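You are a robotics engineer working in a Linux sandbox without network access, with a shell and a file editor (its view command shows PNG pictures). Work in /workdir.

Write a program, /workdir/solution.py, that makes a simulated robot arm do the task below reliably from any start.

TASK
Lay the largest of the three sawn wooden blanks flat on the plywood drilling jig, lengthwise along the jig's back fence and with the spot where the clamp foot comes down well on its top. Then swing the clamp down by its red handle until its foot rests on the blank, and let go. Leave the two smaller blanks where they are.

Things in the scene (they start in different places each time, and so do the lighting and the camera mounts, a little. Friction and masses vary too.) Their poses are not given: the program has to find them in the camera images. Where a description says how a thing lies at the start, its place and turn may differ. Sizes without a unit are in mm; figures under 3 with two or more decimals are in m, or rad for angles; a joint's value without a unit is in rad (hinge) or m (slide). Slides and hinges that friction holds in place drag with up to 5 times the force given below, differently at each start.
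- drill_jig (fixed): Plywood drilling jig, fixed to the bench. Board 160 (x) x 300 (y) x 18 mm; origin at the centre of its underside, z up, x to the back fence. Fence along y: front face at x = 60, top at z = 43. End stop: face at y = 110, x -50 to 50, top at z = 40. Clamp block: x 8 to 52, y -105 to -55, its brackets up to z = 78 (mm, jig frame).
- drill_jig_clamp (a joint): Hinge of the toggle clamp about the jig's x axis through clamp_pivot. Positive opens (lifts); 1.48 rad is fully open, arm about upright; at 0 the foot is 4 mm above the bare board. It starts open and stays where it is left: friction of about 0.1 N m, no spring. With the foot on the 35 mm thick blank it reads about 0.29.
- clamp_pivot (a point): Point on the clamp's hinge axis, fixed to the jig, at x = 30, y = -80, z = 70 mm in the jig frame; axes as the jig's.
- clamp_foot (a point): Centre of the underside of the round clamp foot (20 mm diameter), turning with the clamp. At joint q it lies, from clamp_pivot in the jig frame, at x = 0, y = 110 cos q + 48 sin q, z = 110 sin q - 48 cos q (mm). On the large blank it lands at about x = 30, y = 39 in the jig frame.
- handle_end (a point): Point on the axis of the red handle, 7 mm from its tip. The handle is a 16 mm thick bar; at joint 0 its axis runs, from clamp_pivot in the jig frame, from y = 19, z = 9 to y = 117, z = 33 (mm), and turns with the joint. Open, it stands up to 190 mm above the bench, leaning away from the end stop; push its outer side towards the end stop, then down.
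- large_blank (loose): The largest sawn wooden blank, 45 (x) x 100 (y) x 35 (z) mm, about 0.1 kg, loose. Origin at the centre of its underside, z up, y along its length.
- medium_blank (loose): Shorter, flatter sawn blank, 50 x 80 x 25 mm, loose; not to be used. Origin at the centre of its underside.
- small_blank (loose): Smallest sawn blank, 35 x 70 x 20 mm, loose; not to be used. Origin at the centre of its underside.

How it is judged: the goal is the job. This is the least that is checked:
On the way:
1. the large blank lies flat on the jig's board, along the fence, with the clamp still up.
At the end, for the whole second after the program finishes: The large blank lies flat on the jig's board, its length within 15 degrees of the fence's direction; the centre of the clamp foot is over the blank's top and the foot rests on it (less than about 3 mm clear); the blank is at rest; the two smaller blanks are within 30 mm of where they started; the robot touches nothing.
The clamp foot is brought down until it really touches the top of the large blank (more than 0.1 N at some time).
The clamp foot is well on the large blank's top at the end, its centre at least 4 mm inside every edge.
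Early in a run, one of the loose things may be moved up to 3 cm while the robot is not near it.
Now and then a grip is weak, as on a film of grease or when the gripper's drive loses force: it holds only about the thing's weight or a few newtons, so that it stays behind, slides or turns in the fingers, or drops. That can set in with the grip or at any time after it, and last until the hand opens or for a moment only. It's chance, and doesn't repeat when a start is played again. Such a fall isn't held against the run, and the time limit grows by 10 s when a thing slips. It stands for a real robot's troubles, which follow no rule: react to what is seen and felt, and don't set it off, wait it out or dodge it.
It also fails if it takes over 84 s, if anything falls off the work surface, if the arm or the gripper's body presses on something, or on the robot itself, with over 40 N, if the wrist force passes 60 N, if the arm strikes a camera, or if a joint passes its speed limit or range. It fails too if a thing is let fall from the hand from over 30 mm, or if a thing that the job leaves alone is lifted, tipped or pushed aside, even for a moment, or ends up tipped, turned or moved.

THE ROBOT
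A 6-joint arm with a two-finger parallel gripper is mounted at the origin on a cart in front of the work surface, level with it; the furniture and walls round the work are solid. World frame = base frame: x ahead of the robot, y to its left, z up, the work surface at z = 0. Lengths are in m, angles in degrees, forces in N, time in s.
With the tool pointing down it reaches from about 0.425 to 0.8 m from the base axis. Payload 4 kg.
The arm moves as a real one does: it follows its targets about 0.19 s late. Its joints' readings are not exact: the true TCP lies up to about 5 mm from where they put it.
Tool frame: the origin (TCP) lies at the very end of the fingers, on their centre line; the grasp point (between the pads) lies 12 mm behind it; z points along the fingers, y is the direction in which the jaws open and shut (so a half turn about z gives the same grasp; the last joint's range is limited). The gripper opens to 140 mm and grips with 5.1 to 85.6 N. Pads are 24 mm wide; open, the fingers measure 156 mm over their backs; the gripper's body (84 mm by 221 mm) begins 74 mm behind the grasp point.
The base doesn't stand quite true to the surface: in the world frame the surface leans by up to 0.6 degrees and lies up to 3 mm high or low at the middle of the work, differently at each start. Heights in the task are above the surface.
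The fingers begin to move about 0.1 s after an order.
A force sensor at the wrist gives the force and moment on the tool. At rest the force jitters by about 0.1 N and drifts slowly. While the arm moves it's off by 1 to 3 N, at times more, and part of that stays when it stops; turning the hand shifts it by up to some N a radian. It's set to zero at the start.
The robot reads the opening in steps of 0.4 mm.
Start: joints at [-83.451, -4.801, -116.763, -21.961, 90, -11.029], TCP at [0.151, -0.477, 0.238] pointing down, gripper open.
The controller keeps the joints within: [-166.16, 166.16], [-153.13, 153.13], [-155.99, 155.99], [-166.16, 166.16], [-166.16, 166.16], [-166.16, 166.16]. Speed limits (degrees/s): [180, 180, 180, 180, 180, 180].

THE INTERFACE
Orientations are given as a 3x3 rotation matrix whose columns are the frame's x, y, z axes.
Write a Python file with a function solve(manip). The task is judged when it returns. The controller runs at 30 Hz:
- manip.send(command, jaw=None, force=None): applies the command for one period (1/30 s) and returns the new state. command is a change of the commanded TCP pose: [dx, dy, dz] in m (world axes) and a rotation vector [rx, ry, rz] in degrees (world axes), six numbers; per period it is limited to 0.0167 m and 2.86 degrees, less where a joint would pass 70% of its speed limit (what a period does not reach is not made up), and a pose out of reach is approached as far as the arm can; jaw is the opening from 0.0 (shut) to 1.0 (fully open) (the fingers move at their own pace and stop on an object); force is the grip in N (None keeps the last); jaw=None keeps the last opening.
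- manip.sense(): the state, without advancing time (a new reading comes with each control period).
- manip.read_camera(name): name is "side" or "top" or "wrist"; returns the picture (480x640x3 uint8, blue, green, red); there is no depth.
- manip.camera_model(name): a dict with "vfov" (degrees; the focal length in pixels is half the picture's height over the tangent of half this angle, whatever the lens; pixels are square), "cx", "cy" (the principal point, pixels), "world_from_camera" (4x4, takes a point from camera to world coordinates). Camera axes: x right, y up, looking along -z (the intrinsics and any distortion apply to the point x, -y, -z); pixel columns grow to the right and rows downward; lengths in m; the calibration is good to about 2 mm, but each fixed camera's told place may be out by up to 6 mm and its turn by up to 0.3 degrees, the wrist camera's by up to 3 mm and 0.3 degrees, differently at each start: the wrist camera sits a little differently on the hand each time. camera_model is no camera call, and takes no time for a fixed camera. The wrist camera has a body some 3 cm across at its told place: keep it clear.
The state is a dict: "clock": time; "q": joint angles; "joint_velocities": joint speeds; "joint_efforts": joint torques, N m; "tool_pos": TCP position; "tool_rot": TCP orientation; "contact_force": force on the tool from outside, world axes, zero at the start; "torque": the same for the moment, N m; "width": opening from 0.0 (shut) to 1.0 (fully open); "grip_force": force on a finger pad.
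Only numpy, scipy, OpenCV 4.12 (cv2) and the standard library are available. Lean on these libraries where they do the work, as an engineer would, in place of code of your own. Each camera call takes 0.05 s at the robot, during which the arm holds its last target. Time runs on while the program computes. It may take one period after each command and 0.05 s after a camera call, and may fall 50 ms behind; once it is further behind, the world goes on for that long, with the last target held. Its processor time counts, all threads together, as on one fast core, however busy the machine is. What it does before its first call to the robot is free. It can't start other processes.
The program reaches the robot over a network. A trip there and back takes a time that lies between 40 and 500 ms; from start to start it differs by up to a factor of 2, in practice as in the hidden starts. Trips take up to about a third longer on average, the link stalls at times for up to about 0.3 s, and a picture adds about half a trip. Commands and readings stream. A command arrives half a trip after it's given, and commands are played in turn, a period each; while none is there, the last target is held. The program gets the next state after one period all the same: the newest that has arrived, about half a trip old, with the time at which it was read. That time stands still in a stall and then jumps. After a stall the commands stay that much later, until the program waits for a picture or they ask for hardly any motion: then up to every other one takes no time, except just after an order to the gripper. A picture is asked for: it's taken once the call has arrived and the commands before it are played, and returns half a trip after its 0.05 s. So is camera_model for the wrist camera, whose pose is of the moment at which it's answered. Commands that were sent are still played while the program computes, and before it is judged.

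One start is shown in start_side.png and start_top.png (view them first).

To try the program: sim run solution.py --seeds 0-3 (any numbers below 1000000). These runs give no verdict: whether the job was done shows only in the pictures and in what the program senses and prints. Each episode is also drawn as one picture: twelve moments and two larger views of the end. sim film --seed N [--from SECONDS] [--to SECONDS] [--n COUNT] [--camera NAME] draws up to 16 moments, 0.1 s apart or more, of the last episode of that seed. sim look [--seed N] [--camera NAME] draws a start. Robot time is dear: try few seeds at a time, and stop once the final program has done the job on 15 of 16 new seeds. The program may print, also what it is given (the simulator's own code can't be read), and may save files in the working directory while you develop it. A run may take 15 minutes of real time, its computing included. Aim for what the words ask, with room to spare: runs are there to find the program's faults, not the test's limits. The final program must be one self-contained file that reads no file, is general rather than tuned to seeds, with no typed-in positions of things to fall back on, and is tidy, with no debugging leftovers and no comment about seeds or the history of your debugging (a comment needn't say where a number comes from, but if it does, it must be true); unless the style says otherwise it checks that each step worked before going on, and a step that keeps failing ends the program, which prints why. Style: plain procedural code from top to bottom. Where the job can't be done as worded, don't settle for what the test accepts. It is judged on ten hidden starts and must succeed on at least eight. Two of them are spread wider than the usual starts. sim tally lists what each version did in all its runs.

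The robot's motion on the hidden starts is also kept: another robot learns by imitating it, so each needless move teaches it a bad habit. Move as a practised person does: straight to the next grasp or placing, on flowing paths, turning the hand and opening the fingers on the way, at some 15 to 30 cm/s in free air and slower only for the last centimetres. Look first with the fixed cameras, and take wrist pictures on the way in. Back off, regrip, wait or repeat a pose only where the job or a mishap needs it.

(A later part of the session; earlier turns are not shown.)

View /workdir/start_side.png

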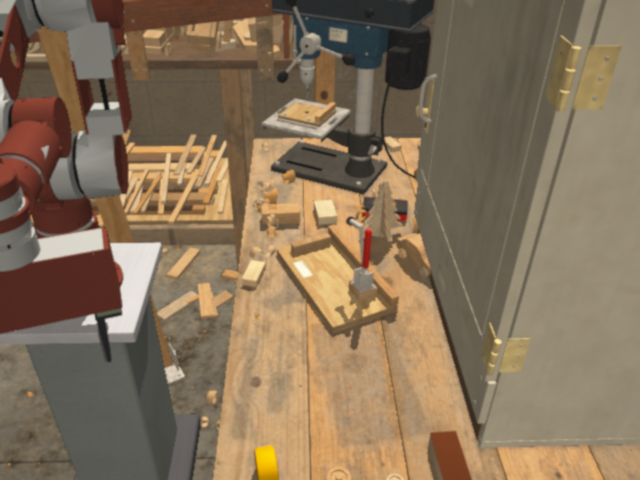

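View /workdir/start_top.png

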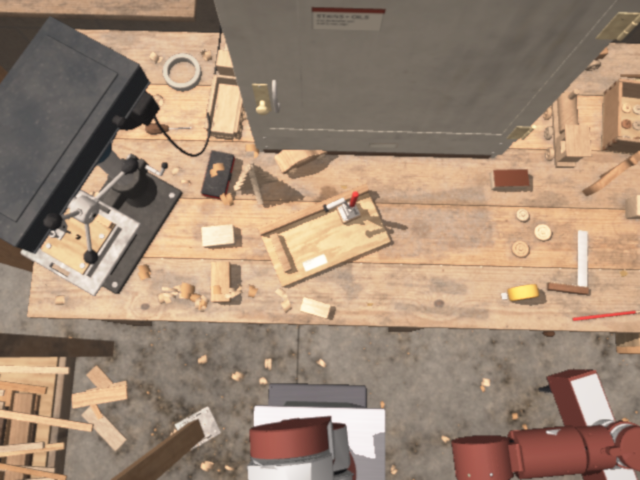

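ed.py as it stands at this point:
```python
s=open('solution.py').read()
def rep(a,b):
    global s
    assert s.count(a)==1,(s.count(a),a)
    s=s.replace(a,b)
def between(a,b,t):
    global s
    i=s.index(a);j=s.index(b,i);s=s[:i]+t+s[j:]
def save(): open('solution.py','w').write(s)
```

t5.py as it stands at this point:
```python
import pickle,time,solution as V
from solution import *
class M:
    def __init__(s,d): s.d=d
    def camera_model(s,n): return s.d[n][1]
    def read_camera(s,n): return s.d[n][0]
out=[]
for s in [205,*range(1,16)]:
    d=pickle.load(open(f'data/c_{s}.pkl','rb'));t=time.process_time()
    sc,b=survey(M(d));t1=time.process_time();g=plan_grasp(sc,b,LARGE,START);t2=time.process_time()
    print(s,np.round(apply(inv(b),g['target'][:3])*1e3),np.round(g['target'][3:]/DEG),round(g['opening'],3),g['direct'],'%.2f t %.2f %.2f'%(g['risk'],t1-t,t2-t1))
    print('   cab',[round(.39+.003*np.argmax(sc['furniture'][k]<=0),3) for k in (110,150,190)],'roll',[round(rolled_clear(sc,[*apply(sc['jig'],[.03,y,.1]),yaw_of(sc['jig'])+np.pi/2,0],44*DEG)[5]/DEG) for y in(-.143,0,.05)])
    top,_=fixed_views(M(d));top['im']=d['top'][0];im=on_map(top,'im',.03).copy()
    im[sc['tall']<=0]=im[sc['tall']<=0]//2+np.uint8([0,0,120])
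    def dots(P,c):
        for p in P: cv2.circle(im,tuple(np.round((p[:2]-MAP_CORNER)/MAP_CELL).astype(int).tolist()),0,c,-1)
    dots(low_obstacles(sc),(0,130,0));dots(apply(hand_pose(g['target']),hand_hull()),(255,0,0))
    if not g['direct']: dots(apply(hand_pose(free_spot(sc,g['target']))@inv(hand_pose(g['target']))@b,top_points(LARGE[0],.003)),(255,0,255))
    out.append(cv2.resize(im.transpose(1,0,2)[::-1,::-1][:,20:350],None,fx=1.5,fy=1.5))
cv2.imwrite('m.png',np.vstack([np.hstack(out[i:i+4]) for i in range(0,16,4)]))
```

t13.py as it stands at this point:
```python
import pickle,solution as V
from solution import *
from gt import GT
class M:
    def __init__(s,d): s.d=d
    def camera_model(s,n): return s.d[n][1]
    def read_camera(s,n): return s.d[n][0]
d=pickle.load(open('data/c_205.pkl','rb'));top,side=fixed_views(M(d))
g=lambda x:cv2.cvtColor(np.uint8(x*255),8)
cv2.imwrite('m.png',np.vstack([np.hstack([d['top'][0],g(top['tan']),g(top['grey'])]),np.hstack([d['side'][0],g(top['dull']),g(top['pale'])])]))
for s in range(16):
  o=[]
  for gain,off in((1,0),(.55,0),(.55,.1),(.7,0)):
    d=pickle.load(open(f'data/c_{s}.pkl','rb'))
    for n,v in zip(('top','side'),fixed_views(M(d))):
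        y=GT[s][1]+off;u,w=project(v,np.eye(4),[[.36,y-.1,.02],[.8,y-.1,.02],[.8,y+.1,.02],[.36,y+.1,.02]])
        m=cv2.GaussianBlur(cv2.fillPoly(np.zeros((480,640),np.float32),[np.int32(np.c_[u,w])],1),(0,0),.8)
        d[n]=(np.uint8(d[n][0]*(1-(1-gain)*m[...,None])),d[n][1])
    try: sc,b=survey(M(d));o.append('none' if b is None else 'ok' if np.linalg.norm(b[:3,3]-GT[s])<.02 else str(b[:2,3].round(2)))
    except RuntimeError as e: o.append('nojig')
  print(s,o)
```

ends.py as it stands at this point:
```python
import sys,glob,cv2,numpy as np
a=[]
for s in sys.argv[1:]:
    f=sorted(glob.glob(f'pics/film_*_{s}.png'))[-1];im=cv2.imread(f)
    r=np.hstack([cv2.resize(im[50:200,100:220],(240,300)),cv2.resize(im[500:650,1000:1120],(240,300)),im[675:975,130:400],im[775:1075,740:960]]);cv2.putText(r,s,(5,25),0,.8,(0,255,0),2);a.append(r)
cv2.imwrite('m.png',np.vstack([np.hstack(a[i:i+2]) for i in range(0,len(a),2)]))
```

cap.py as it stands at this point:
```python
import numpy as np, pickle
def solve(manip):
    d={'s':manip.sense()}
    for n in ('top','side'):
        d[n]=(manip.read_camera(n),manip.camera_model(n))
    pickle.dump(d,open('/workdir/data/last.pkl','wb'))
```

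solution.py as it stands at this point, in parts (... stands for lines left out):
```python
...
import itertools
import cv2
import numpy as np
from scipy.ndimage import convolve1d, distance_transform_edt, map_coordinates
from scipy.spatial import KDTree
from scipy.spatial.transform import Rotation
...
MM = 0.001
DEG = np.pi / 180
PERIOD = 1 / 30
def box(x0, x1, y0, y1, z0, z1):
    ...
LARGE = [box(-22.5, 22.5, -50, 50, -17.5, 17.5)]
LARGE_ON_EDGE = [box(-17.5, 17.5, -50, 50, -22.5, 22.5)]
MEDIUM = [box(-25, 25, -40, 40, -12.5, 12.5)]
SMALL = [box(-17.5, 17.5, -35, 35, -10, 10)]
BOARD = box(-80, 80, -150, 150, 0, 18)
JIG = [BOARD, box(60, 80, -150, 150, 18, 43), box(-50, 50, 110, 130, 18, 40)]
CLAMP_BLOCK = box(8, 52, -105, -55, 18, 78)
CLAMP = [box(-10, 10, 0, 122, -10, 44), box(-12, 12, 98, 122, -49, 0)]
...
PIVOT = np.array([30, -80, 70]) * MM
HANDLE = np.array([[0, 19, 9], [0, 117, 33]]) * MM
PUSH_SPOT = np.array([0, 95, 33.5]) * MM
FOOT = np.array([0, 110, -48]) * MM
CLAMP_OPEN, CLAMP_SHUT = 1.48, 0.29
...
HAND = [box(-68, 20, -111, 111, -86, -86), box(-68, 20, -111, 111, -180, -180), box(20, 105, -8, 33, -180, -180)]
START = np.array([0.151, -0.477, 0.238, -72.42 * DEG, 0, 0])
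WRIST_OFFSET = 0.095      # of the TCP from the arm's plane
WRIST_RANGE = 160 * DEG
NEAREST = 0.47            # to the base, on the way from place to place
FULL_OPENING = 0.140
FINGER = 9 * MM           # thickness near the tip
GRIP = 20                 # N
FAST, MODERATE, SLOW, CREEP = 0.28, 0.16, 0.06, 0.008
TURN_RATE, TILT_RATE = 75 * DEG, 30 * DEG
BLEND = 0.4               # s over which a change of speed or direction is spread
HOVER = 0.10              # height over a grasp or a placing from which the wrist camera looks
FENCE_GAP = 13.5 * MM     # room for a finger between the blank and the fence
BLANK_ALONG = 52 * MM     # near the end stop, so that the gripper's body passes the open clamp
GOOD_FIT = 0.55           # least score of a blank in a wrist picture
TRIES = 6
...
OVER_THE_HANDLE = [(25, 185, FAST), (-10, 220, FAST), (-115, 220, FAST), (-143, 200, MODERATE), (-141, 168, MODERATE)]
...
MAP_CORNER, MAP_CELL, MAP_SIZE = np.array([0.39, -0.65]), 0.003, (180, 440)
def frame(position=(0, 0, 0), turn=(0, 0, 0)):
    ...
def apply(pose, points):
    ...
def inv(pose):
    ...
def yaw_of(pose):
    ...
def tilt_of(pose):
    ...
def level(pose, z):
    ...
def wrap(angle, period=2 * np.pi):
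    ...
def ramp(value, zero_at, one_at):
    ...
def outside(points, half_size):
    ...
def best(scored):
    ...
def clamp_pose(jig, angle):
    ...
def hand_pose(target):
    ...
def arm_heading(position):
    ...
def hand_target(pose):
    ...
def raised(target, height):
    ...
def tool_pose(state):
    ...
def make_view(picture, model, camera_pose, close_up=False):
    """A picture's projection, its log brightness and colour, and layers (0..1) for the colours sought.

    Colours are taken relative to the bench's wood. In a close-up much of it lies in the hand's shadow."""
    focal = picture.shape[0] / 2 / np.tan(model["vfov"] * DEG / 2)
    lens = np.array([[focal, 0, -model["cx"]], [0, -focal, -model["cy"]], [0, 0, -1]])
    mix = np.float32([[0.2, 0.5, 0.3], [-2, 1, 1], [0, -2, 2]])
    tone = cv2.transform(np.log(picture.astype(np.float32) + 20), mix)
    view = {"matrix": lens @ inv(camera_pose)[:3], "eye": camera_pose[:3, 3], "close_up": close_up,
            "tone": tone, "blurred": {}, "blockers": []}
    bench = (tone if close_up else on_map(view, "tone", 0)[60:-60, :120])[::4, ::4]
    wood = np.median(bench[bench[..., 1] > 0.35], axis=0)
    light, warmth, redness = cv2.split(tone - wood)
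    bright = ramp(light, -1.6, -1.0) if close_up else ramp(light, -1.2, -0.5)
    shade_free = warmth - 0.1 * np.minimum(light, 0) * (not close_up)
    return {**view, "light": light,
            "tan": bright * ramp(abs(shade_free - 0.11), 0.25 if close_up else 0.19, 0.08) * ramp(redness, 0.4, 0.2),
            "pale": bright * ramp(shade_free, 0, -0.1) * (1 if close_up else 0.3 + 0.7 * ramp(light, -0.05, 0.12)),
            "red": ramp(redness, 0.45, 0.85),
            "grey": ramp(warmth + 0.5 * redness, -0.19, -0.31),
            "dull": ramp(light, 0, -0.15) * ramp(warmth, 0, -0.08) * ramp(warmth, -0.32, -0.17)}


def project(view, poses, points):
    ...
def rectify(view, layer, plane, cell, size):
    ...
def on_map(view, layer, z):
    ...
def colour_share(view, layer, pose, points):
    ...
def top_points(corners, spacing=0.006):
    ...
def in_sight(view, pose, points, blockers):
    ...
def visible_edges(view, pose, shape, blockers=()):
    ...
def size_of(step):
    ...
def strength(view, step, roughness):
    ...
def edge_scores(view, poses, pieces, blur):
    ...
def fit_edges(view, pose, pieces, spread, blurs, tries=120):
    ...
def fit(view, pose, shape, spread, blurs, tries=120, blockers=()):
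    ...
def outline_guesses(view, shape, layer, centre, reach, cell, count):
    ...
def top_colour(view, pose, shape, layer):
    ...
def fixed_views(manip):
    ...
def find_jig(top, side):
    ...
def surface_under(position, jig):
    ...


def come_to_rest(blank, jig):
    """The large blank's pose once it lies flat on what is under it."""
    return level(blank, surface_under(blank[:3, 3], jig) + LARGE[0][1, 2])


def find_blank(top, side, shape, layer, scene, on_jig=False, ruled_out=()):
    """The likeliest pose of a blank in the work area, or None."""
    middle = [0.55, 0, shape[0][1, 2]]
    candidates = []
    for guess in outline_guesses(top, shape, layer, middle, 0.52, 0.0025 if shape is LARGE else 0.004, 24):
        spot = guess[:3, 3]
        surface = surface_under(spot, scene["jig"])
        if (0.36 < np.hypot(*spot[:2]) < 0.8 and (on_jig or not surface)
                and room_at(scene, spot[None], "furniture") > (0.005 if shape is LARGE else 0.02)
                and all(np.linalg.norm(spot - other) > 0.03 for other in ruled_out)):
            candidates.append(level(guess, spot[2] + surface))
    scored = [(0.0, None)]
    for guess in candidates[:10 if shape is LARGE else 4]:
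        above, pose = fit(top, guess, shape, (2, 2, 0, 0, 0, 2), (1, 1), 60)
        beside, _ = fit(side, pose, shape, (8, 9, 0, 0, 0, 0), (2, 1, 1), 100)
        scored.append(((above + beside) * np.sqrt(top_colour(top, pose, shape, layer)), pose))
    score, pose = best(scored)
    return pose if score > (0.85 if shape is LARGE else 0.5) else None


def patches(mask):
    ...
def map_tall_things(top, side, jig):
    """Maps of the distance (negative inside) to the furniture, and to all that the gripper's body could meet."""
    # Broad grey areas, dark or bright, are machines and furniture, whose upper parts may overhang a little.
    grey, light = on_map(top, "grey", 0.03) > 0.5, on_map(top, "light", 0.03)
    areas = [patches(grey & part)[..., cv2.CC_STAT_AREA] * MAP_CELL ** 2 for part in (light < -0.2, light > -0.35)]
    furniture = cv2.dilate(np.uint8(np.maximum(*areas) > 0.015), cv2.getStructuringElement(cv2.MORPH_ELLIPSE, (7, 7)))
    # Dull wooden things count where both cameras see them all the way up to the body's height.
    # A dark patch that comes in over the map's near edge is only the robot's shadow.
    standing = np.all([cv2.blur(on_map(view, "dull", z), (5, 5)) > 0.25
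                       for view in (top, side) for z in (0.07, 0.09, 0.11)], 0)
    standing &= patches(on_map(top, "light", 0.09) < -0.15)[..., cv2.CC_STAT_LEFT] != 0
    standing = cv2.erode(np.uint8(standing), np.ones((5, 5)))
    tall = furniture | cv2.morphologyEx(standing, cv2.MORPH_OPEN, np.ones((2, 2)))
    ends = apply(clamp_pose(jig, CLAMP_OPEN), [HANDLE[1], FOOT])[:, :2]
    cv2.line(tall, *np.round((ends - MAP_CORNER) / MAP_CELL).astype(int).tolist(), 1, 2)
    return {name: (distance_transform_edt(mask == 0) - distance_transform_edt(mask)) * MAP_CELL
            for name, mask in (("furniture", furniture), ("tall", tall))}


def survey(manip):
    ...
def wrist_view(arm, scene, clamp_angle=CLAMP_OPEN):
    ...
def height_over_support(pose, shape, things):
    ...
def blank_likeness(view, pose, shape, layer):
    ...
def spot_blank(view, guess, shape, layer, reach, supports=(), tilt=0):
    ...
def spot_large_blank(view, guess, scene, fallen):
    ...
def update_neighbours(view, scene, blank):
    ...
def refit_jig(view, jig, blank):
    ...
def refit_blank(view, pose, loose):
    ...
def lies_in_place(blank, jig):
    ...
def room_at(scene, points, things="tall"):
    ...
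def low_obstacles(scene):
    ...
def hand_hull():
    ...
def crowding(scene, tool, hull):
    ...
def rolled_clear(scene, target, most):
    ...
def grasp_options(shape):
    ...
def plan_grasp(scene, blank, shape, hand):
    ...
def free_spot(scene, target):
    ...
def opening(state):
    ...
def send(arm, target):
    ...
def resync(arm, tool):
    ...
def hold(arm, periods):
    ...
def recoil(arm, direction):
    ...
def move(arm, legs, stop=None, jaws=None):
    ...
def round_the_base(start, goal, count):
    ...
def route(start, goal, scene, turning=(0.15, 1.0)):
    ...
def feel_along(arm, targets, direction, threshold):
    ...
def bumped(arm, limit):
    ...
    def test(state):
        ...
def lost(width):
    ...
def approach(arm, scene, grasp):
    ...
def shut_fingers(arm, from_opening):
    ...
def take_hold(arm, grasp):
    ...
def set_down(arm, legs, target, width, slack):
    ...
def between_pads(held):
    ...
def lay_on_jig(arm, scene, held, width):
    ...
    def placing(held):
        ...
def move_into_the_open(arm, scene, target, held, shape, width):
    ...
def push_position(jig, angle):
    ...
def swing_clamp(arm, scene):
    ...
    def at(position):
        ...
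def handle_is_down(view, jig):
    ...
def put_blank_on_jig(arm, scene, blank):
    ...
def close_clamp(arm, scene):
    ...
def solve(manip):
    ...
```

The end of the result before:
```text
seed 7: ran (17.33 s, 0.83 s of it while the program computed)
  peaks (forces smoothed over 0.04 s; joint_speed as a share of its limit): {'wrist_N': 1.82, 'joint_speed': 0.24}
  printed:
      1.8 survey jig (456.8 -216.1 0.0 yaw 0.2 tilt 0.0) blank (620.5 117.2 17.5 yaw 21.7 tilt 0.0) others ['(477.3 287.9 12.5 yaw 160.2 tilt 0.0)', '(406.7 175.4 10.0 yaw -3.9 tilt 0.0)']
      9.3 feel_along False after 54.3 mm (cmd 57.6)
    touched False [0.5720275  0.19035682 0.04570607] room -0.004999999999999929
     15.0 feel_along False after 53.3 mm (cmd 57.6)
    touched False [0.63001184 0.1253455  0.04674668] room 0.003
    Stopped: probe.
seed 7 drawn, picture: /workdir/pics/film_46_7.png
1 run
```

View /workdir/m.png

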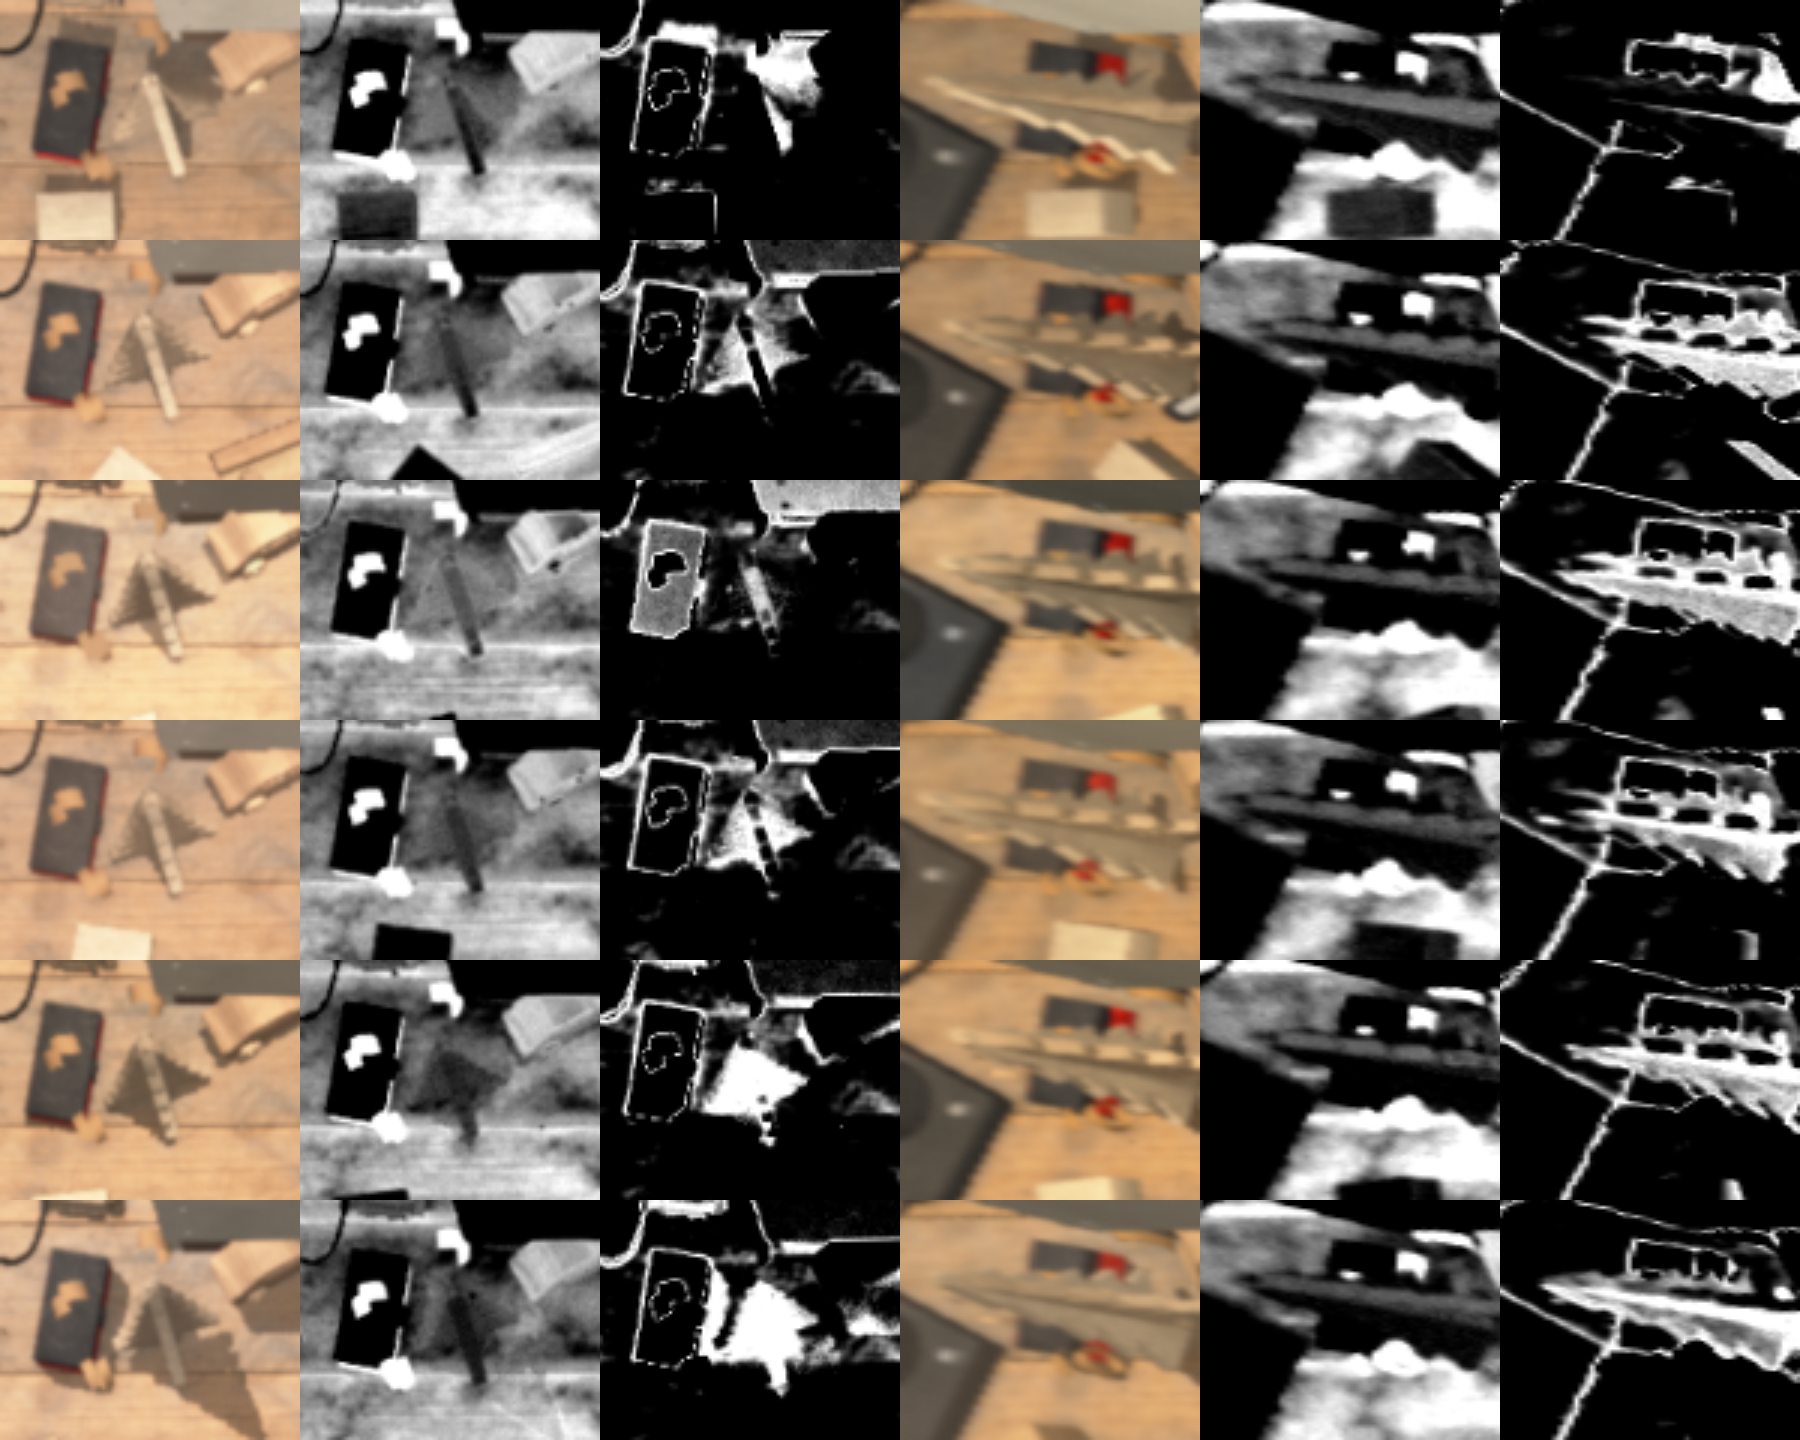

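```bash
cd /workdir; cp solution.py keep/v2.py; python3 - <<'E'
from ed import *
rep('''"dull": ramp(light, 0, -0.15) * ramp(warmth, 0, -0.08) * ramp(warmth, -0.32, -0.17)}''','''"dull": ramp(warmth, 0.02, -0.08) * ramp(warmth, -0.32, -0.2) * ramp(light, 0.3, 0.1)}''')
between('    # Dull wooden things count','    tall = furniture |','''    # Dull wooden things count where both cameras see them all the way up to the body's height.
    # Their shading tells them from stains, and a dark patch that comes in over the near edge is the robot's shadow.
    light = on_map(top, "light", 0.09)
    standing = cv2.blur(light ** 2, (9, 9)) - cv2.blur(light, (9, 9)) ** 2 > 0.07 ** 2
    standing &= patches(light < -0.15)[..., cv2.CC_STAT_LEFT] != 0
    for (view, least), z in itertools.product(((top, 0.25), (side, 0.6)), (0.05, 0.07, 0.09, 0.11)):
        standing &= cv2.blur(on_map(view, "dull", z), (5, 5)) > least
    standing = cv2.erode(np.uint8(standing), np.ones((5, 5)))
''')
save()
E
OMP_NUM_THREADS=1 python3 t5.py | grep -v cab
```

View /workdir/m.png

```text
205 [ 0.  0. -5.] [-28.   8.   0.] 0.065 True 0.00 t 1.92 0.05
1 [ 0. -0. -5.] [83.  8.  0.] 0.065 True 0.00 t 1.65 0.04
2 [ 0.  0. -4.] [ 38. -15.   0.] 0.12 False 0.00 t 1.73 0.05
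3 [ 0.  0. -5.] [29.  8.  0.] 0.065 True 0.00 t 1.66 0.07
4 [-0.  0. -5.] [59.  8.  0.] 0.065 True 0.00 t 1.66 0.04
5 [ 0.  0. -5.] [114.   8.   0.] 0.065 True 0.00 t 1.54 0.05
6 [-0.  0. -5.] [24.  8.  0.] 0.065 True 0.00 t 1.54 0.04
7 [ 0. -0. -4.] [ 22. -15.   0.] 0.12 False 0.00 t 1.80 0.05
8 [ 0.  0. -5.] [84.  8.  0.] 0.065 True 0.00 t 1.82 0.02
9 [ 0. 12. -6.] [-103.   -0.    0.] 0.065 True 0.16 t 1.65 0.05
10 [ 0. -0. -5.] [-26.   8.   0.] 0.065 True 0.00 t 1.56 0.05
11 [ -0. -12.  -6.] [30. -0.  0.] 0.065 True 0.00 t 1.65 0.05
12 [ 0.  0. -5.] [96.  8.  0.] 0.065 True 0.00 t 1.87 0.05
13 [ 0.  0. -5.] [64.  8.  0.] 0.065 True 0.00 t 1.87 0.06
14 [ 0. -0. -5.] [-19.   8.   0.] 0.065 True 0.00 t 1.72 0.05
15 [ 0.  0. -5.] [-6.  8.  0.] 0.065 True 0.02 t 1.74 0.03
```

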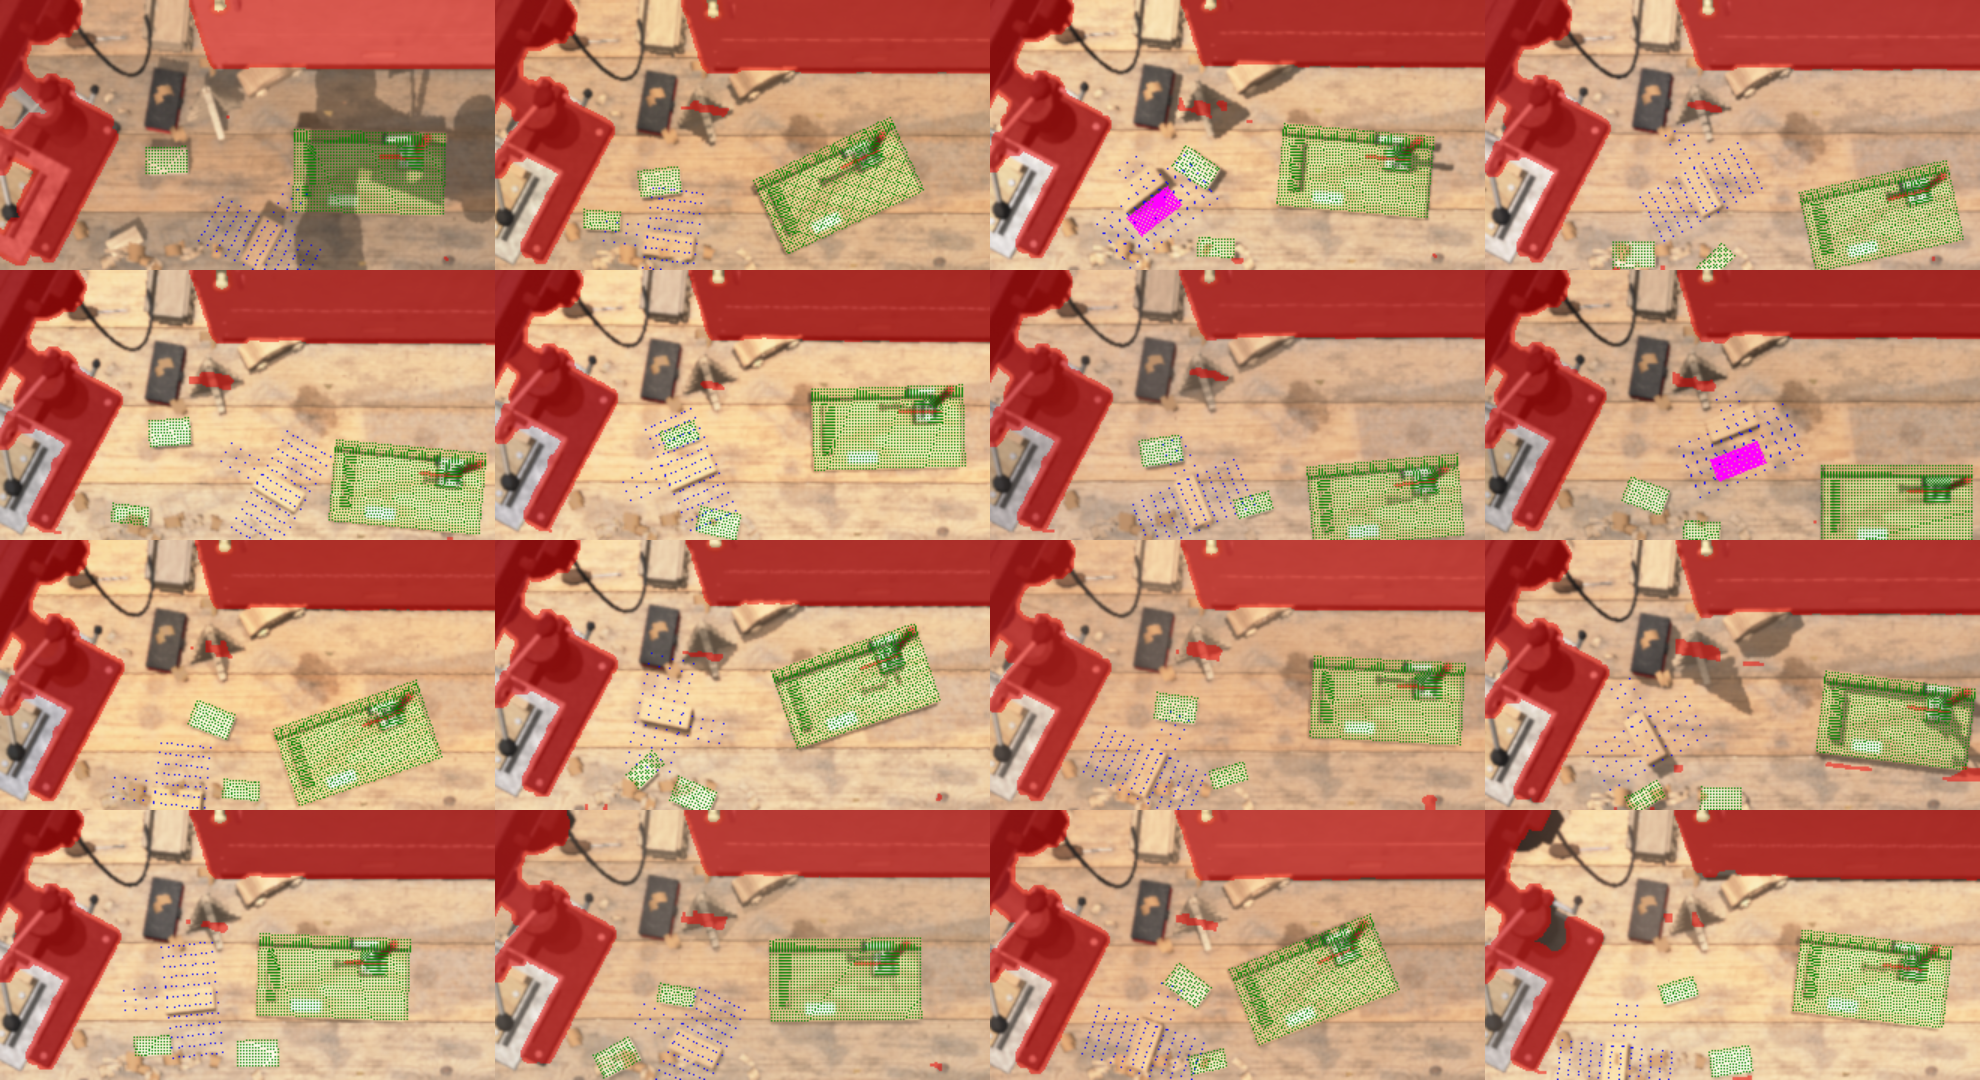

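```bash
cd /workdir; cp keep/v2.py solution.py; OMP_NUM_THREADS=1 python3 t13.py | grep -vc "'ok', 'ok', 'ok', 'ok'"; md5sum solution.py; awk 'length>120{print FNR}' solution.py; grep -n -i 'seed\|debug' solution.py; sim run solution.py --seeds 300-307 | grep -v 'drawn\|printed'; python3 ends.py $(seq 300 307)
```

View /workdir/m.png

```text
0
76aeb58fcd4029bfb3e053b6190bb97b  solution.py
seed 300: ran (22.23 s, 1.2 s of it while the program computed)
  peaks (forces smoothed over 0.04 s; joint_speed as a share of its limit): {'wrist_N': 21.14, 'joint_speed': 0.32}
    Done: the large blank is clamped along the fence.
seed 301: ran (22.12 s, 1.66 s of it while the program computed)
  peaks (forces smoothed over 0.04 s; joint_speed as a share of its limit): {'wrist_N': 12.85, 'joint_speed': 0.5}
    Done: the large blank is clamped along the fence.
seed 302: ran (30.67 s, 1.83 s of it while the program computed)
  peaks (forces smoothed over 0.04 s; joint_speed as a share of its limit): {'wrist_N': 14.49, 'joint_speed': 0.53}
    The large blank is not under the hand; looking again with the fixed cameras.
    Done: the large blank is clamped along the fence.
seed 303: ran (20.23 s, 1.06 s of it while the program computed)
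  peaks (forces smoothed over 0.04 s; joint_speed as a share of its limit): {'wrist_N': 15.15, 'joint_speed': 0.29}
    Done: the large blank is clamped along the fence.
seed 304: ran (23.32 s, 0.88 s of it while the program computed)
  peaks (forces smoothed over 0.04 s; joint_speed as a share of its limit): {'wrist_N': 17.48, 'joint_speed': 0.48}
    Done: the large blank is clamped along the fence.
seed 305: ran (22.2 s, 1.28 s of it while the program computed)
  peaks (forces smoothed over 0.04 s; joint_speed as a share of its limit): {'wrist_N': 20.26, 'joint_speed': 0.54}
    Done: the large blank is clamped along the fence.
seed 306: ran (25.28 s, 1.28 s of it while the program computed)
  peaks (forces smoothed over 0.04 s; joint_speed as a share of its limit): {'wrist_N': 15.58, 'joint_speed': 0.59}
    Done: the large blank is clamped along the fence.
seed 307: ran (25.9 s, 1.12 s of it while the program computed)
  peaks (forces smoothed over 0.04 s; joint_speed as a share of its limit): {'wrist_N': 16.94, 'joint_speed': 0.44}
    Done: the large blank is clamped along the fence.
8 run
```

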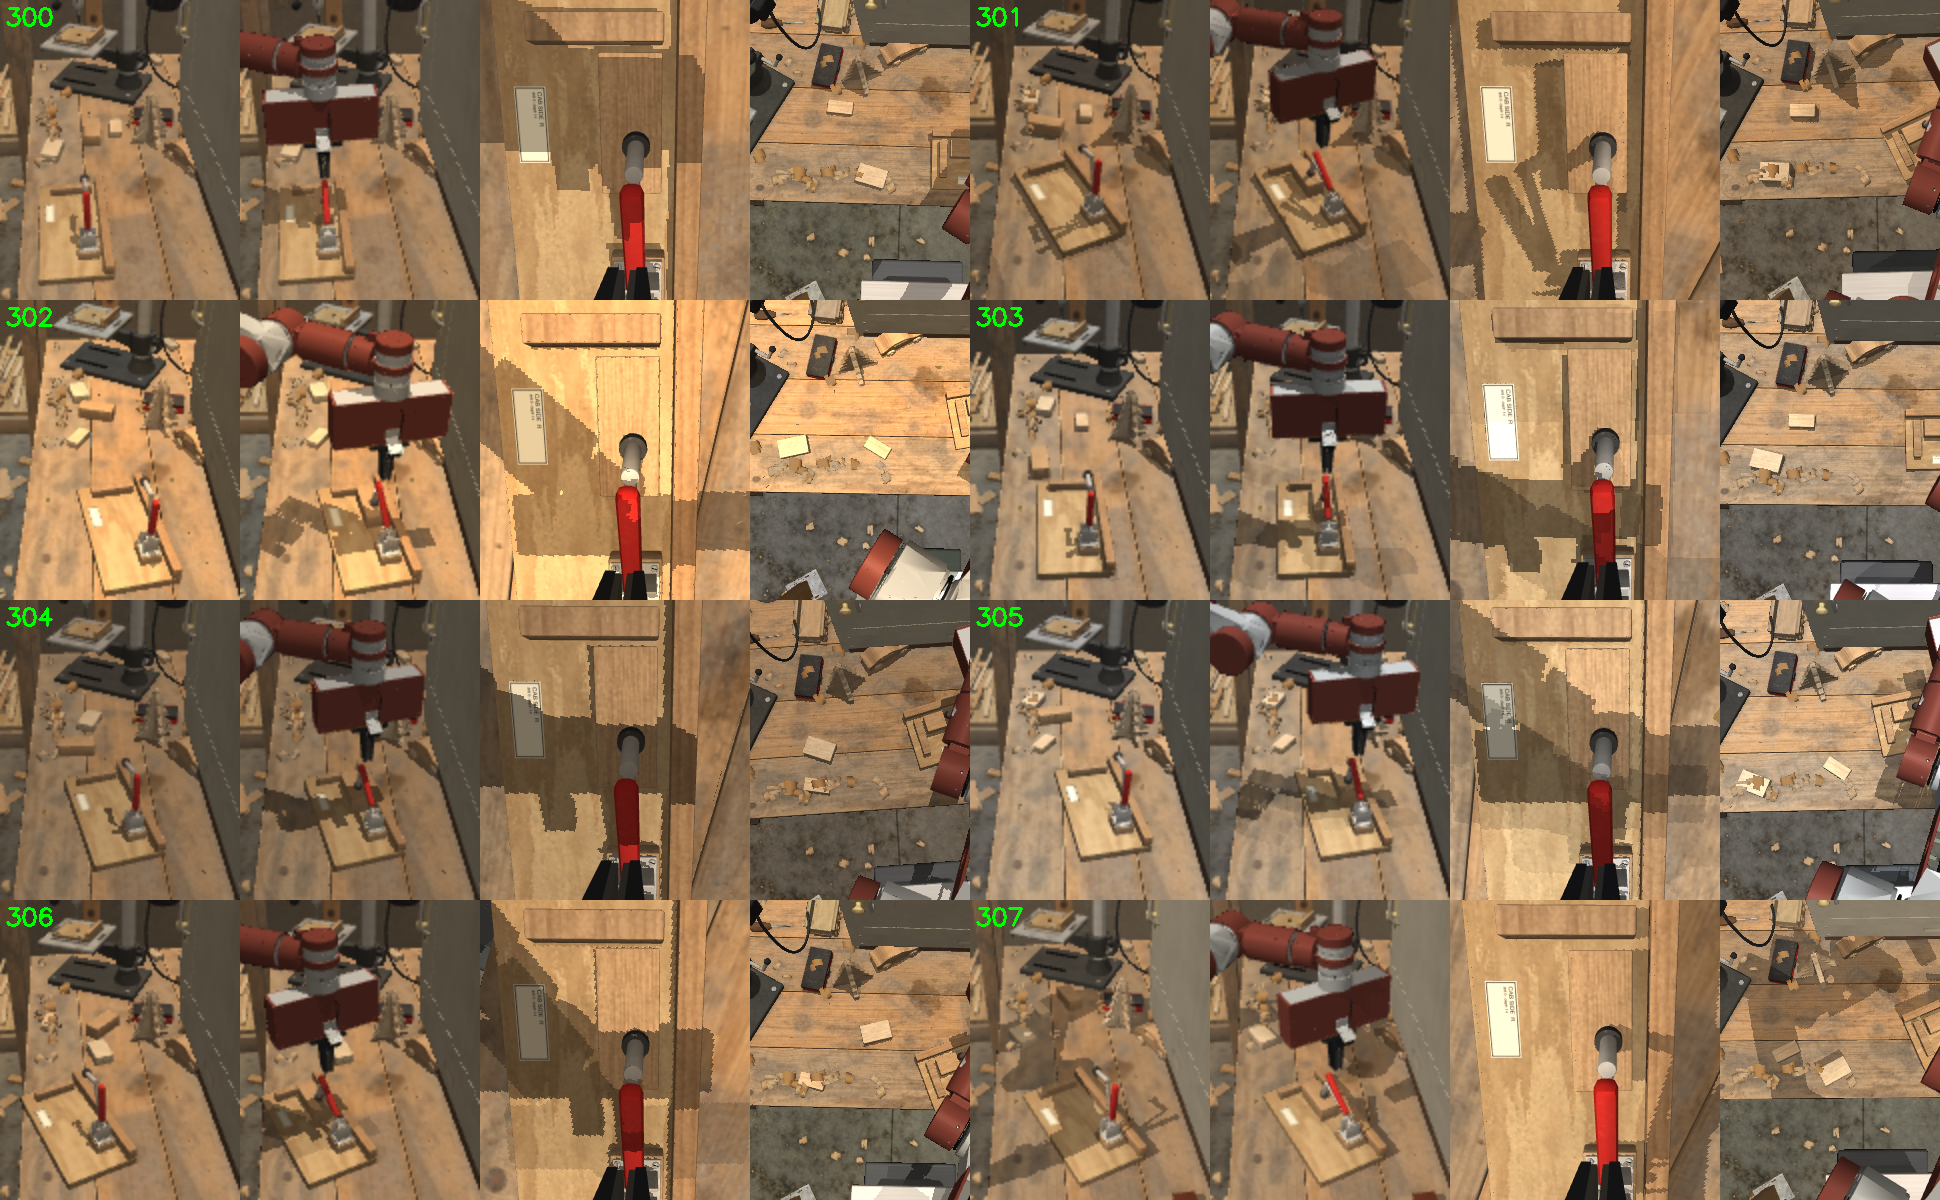

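```bash
cd /workdir; sim run cap.py --seeds 302 | head -1; mv data/last.pkl data/c_302.pkl; cat > t16.py <<'E'
import pickle,solution as V
from solution import *
class M:
    def __init__(s,d): s.d=d
    def camera_model(s,n): return s.d[n][1]
    def read_camera(s,n): return s.d[n][0]
ob=V.best;last=[0]
def b(x): x=list(x);last[0]=x;return ob(x)
V.best=b
for s in [302,205,*range(16)]:
    d=pickle.load(open(f'data/c_{s}.pkl','rb'));sc,p=survey(M(d));R=sorted(last[0][1:],key=lambda x:-x[0]);top,side=fixed_views(M(d))
    R=R[:1]+[r for r in R if np.linalg.norm((r[1]-p)[:3,3])>.03][:2]
    print(s,' | '.join('%.2f (%.3f %.3f %.0f) col %.2f'%(a,*q[:2,3],yaw_of(q)/DEG,top_colour(top,q,LARGE,'tan')) for a,q in R))
E
OMP_NUM_THREADS=1 python3 t16.py
```

```bash
cd /workdir; f=$(sim film --seed 302 --from 5 --to 7 --n 2 --camera wrist | awk '{print $2}'); cp $f m2.png
```

View /workdir/m2.png

```text
seed 302: ran (1.9 s)
302 1.14 (0.654 -0.120 13) col 1.00 | 1.12 (0.533 0.233 75) col 0.71 | 0.84 (0.556 -0.432 -0) col 0.96
205 1.31 (0.442 0.086 62) col 1.00 | 0.86 (0.530 0.073 4) col 0.99 | 0.85 (0.772 0.075 13) col 0.98
0 1.30 (0.496 0.359 54) col 1.00 | 0.92 (0.778 0.073 17) col 0.95 | 0.86 (0.783 0.071 0) col 0.94
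1 1.25 (0.438 0.261 173) col 0.95 | 0.89 (0.769 0.077 13) col 0.92 | 0.86 (0.558 0.369 4) col 0.93
2 1.20 (0.551 0.309 38) col 1.00 | 0.95 (0.536 0.081 -1) col 0.99 | 0.91 (0.536 0.399 1) col 0.94
3 1.19 (0.548 0.178 119) col 1.00 | 0.95 (0.529 0.380 -0) col 0.97 | 0.92 (0.777 0.071 22) col 0.90
4 1.23 (0.487 0.051 149) col 0.89 | 0.93 (0.522 -0.406 0) col 0.97 | 0.85 (0.525 -0.014 1) col 0.92
5 1.21 (0.526 0.222 24) col 0.85 | 0.86 (0.776 0.074 23) col 0.75 | 0.84 (0.757 0.116 50) col 0.84
6 1.28 (0.464 0.204 114) col 1.00 | 1.02 (0.541 -0.074 6) col 0.99 | 1.00 (0.531 0.384 0) col 0.97
7 1.28 (0.620 0.117 22) col 1.00 | 0.97 (0.779 0.077 22) col 0.93 | 0.96 (0.781 0.084 28) col 0.92
8 1.12 (0.408 0.254 174) col 0.87 | 0.85 (0.635 -0.176 18) col 0.83 | 0.84 (0.773 0.070 17) col 0.78
9 1.23 (0.580 0.267 167) col 0.97 | 0.98 (0.538 0.265 179) col 0.95 | 0.83 (0.648 0.101 1) col 0.95
10 1.24 (0.466 0.297 64) col 1.00 | 0.95 (0.529 -0.377 -0) col 0.96 | 0.89 (0.776 0.075 17) col 0.94
11 1.22 (0.532 0.290 120) col 1.00 | 0.97 (0.521 -0.410 2) col 0.99 | 0.79 (0.653 -0.032 153) col 0.96
12 1.27 (0.548 0.229 6) col 0.99 | 1.01 (0.532 0.388 0) col 0.99 | 0.87 (0.641 0.125 -1) col 0.97
13 1.31 (0.453 0.207 154) col 1.00 | 0.93 (0.536 0.105 -1) col 0.93 | 0.81 (0.646 0.108 1) col 0.98
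14 1.22 (0.457 0.300 71) col 1.00 | 0.89 (0.772 0.082 18) col 0.97 | 0.70 (0.576 -0.493 78) col 0.97
15 1.25 (0.411 0.349 84) col 0.88 | 0.92 (0.528 -0.356 -1) col 0.94 | 0.91 (0.593 0.007 84) col 0.92
```

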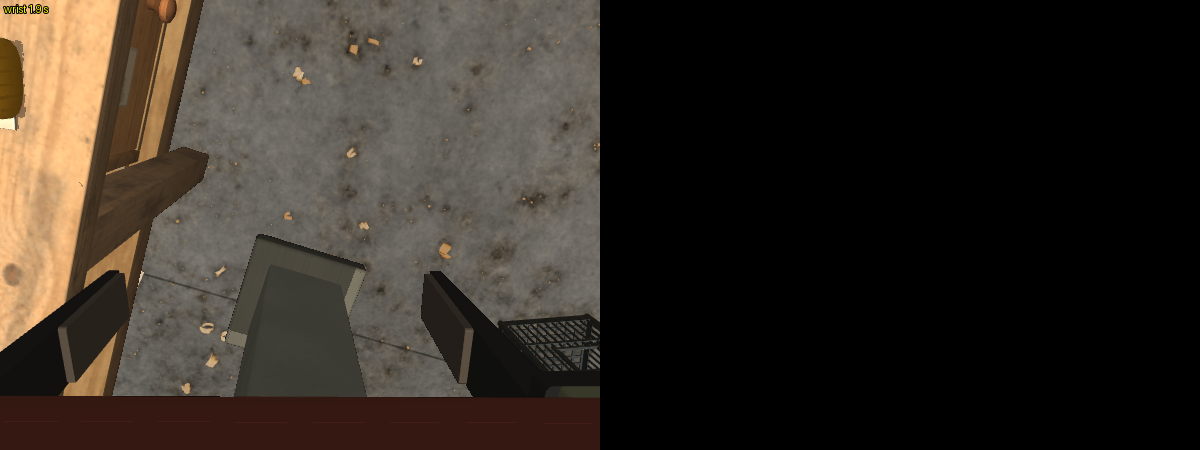

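```bash
cd /workdir; python3 - <<'E'
from ed import *
between('        surface = surface_under(spot, scene["jig"])','    scored = [(0.0, None)]','''        off_jig = outside(apply(inv(scene["jig"]) @ guess, top_points(0.8 * shape[0], 0.02)), BOARD[1]).min() > 0
        if (0.36 < np.hypot(*spot[:2]) < 0.8 and (off_jig or may_be_on_jig)
                and room_at(scene, spot[None], "furniture") > (0.005 if shape is LARGE else 0.02)
                and all(np.linalg.norm(spot - other) > 0.03 for other in ruled_out)):
            candidates.append(level(guess, spot[2] + surface_under(spot, scene["jig"])))
''')
rep('scene, on_jig=False','scene, may_be_on_jig=False')
rep('np.sqrt(top_colour(top, pose, shape, layer))','np.sqrt(ramp(top_colour(top, pose, shape, layer), 0, 0.75))')
save()
E
export OMP_NUM_THREADS=1; python3 t16.py | cut -c1-80; python3 t13.py | grep -v "'ok', 'ok', 'ok', 'ok'"; python3 t5.py >/dev/null; cp m.png m2.png
```

View /workdir/m2.png

```text
302 1.29 (0.533 0.233 75) col 0.71 | 0.90 (0.547 -0.039 4) col 0.95 | 0.87 (0.66
205 1.31 (0.442 0.086 62) col 1.00 | 0.86 (0.772 0.075 13) col 0.98 | 0.86 (0.53
0 1.30 (0.496 0.359 54) col 1.00 | 0.95 (0.778 0.073 17) col 0.95 | 0.90 (0.494 
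1 1.28 (0.438 0.261 173) col 0.95 | 0.92 (0.769 0.077 13) col 0.92 | 0.89 (0.558
2 1.20 (0.551 0.309 38) col 1.00 | 0.95 (0.536 0.081 -1) col 0.99 | 0.94 (0.536 
3 1.19 (0.548 0.178 119) col 1.00 | 0.97 (0.777 0.071 22) col 0.90 | 0.97 (0.529
4 1.30 (0.487 0.051 149) col 0.89 | 0.99 (0.527 0.389 0) col 0.88 | 0.94 (0.522 
5 1.31 (0.526 0.222 24) col 0.85 | 0.99 (0.776 0.074 23) col 0.75 | 0.92 (0.757 
6 1.28 (0.464 0.204 114) col 1.00 | 1.01 (0.531 0.384 0) col 0.97 | 0.97 (0.784 
7 1.28 (0.620 0.117 22) col 1.00 | 1.01 (0.779 0.077 22) col 0.93 | 1.00 (0.781 
8 1.20 (0.408 0.254 174) col 0.87 | 0.95 (0.773 0.070 17) col 0.78 | 0.91 (0.764
9 1.25 (0.580 0.267 167) col 0.97 | 1.01 (0.538 0.265 179) col 0.95 | 0.90 (0.77
10 1.24 (0.466 0.297 64) col 1.00 | 0.97 (0.529 -0.377 -0) col 0.96 | 0.92 (0.77
11 1.22 (0.532 0.290 120) col 1.00 | 0.98 (0.521 -0.410 2) col 0.99 | 0.82 (0.72
12 1.28 (0.548 0.229 6) col 0.99 | 1.02 (0.532 0.388 0) col 0.99 | 0.93 (0.762 0
13 1.31 (0.453 0.207 154) col 1.00 | 0.97 (0.536 0.105 -1) col 0.93 | 0.82 (0.64
14 1.23 (0.457 0.300 71) col 1.00 | 0.91 (0.772 0.082 18) col 0.97 | 0.71 (0.576
15 1.33 (0.411 0.349 84) col 0.88 | 0.97 (0.608 0.005 84) col 0.88 | 0.95 (0.777
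```

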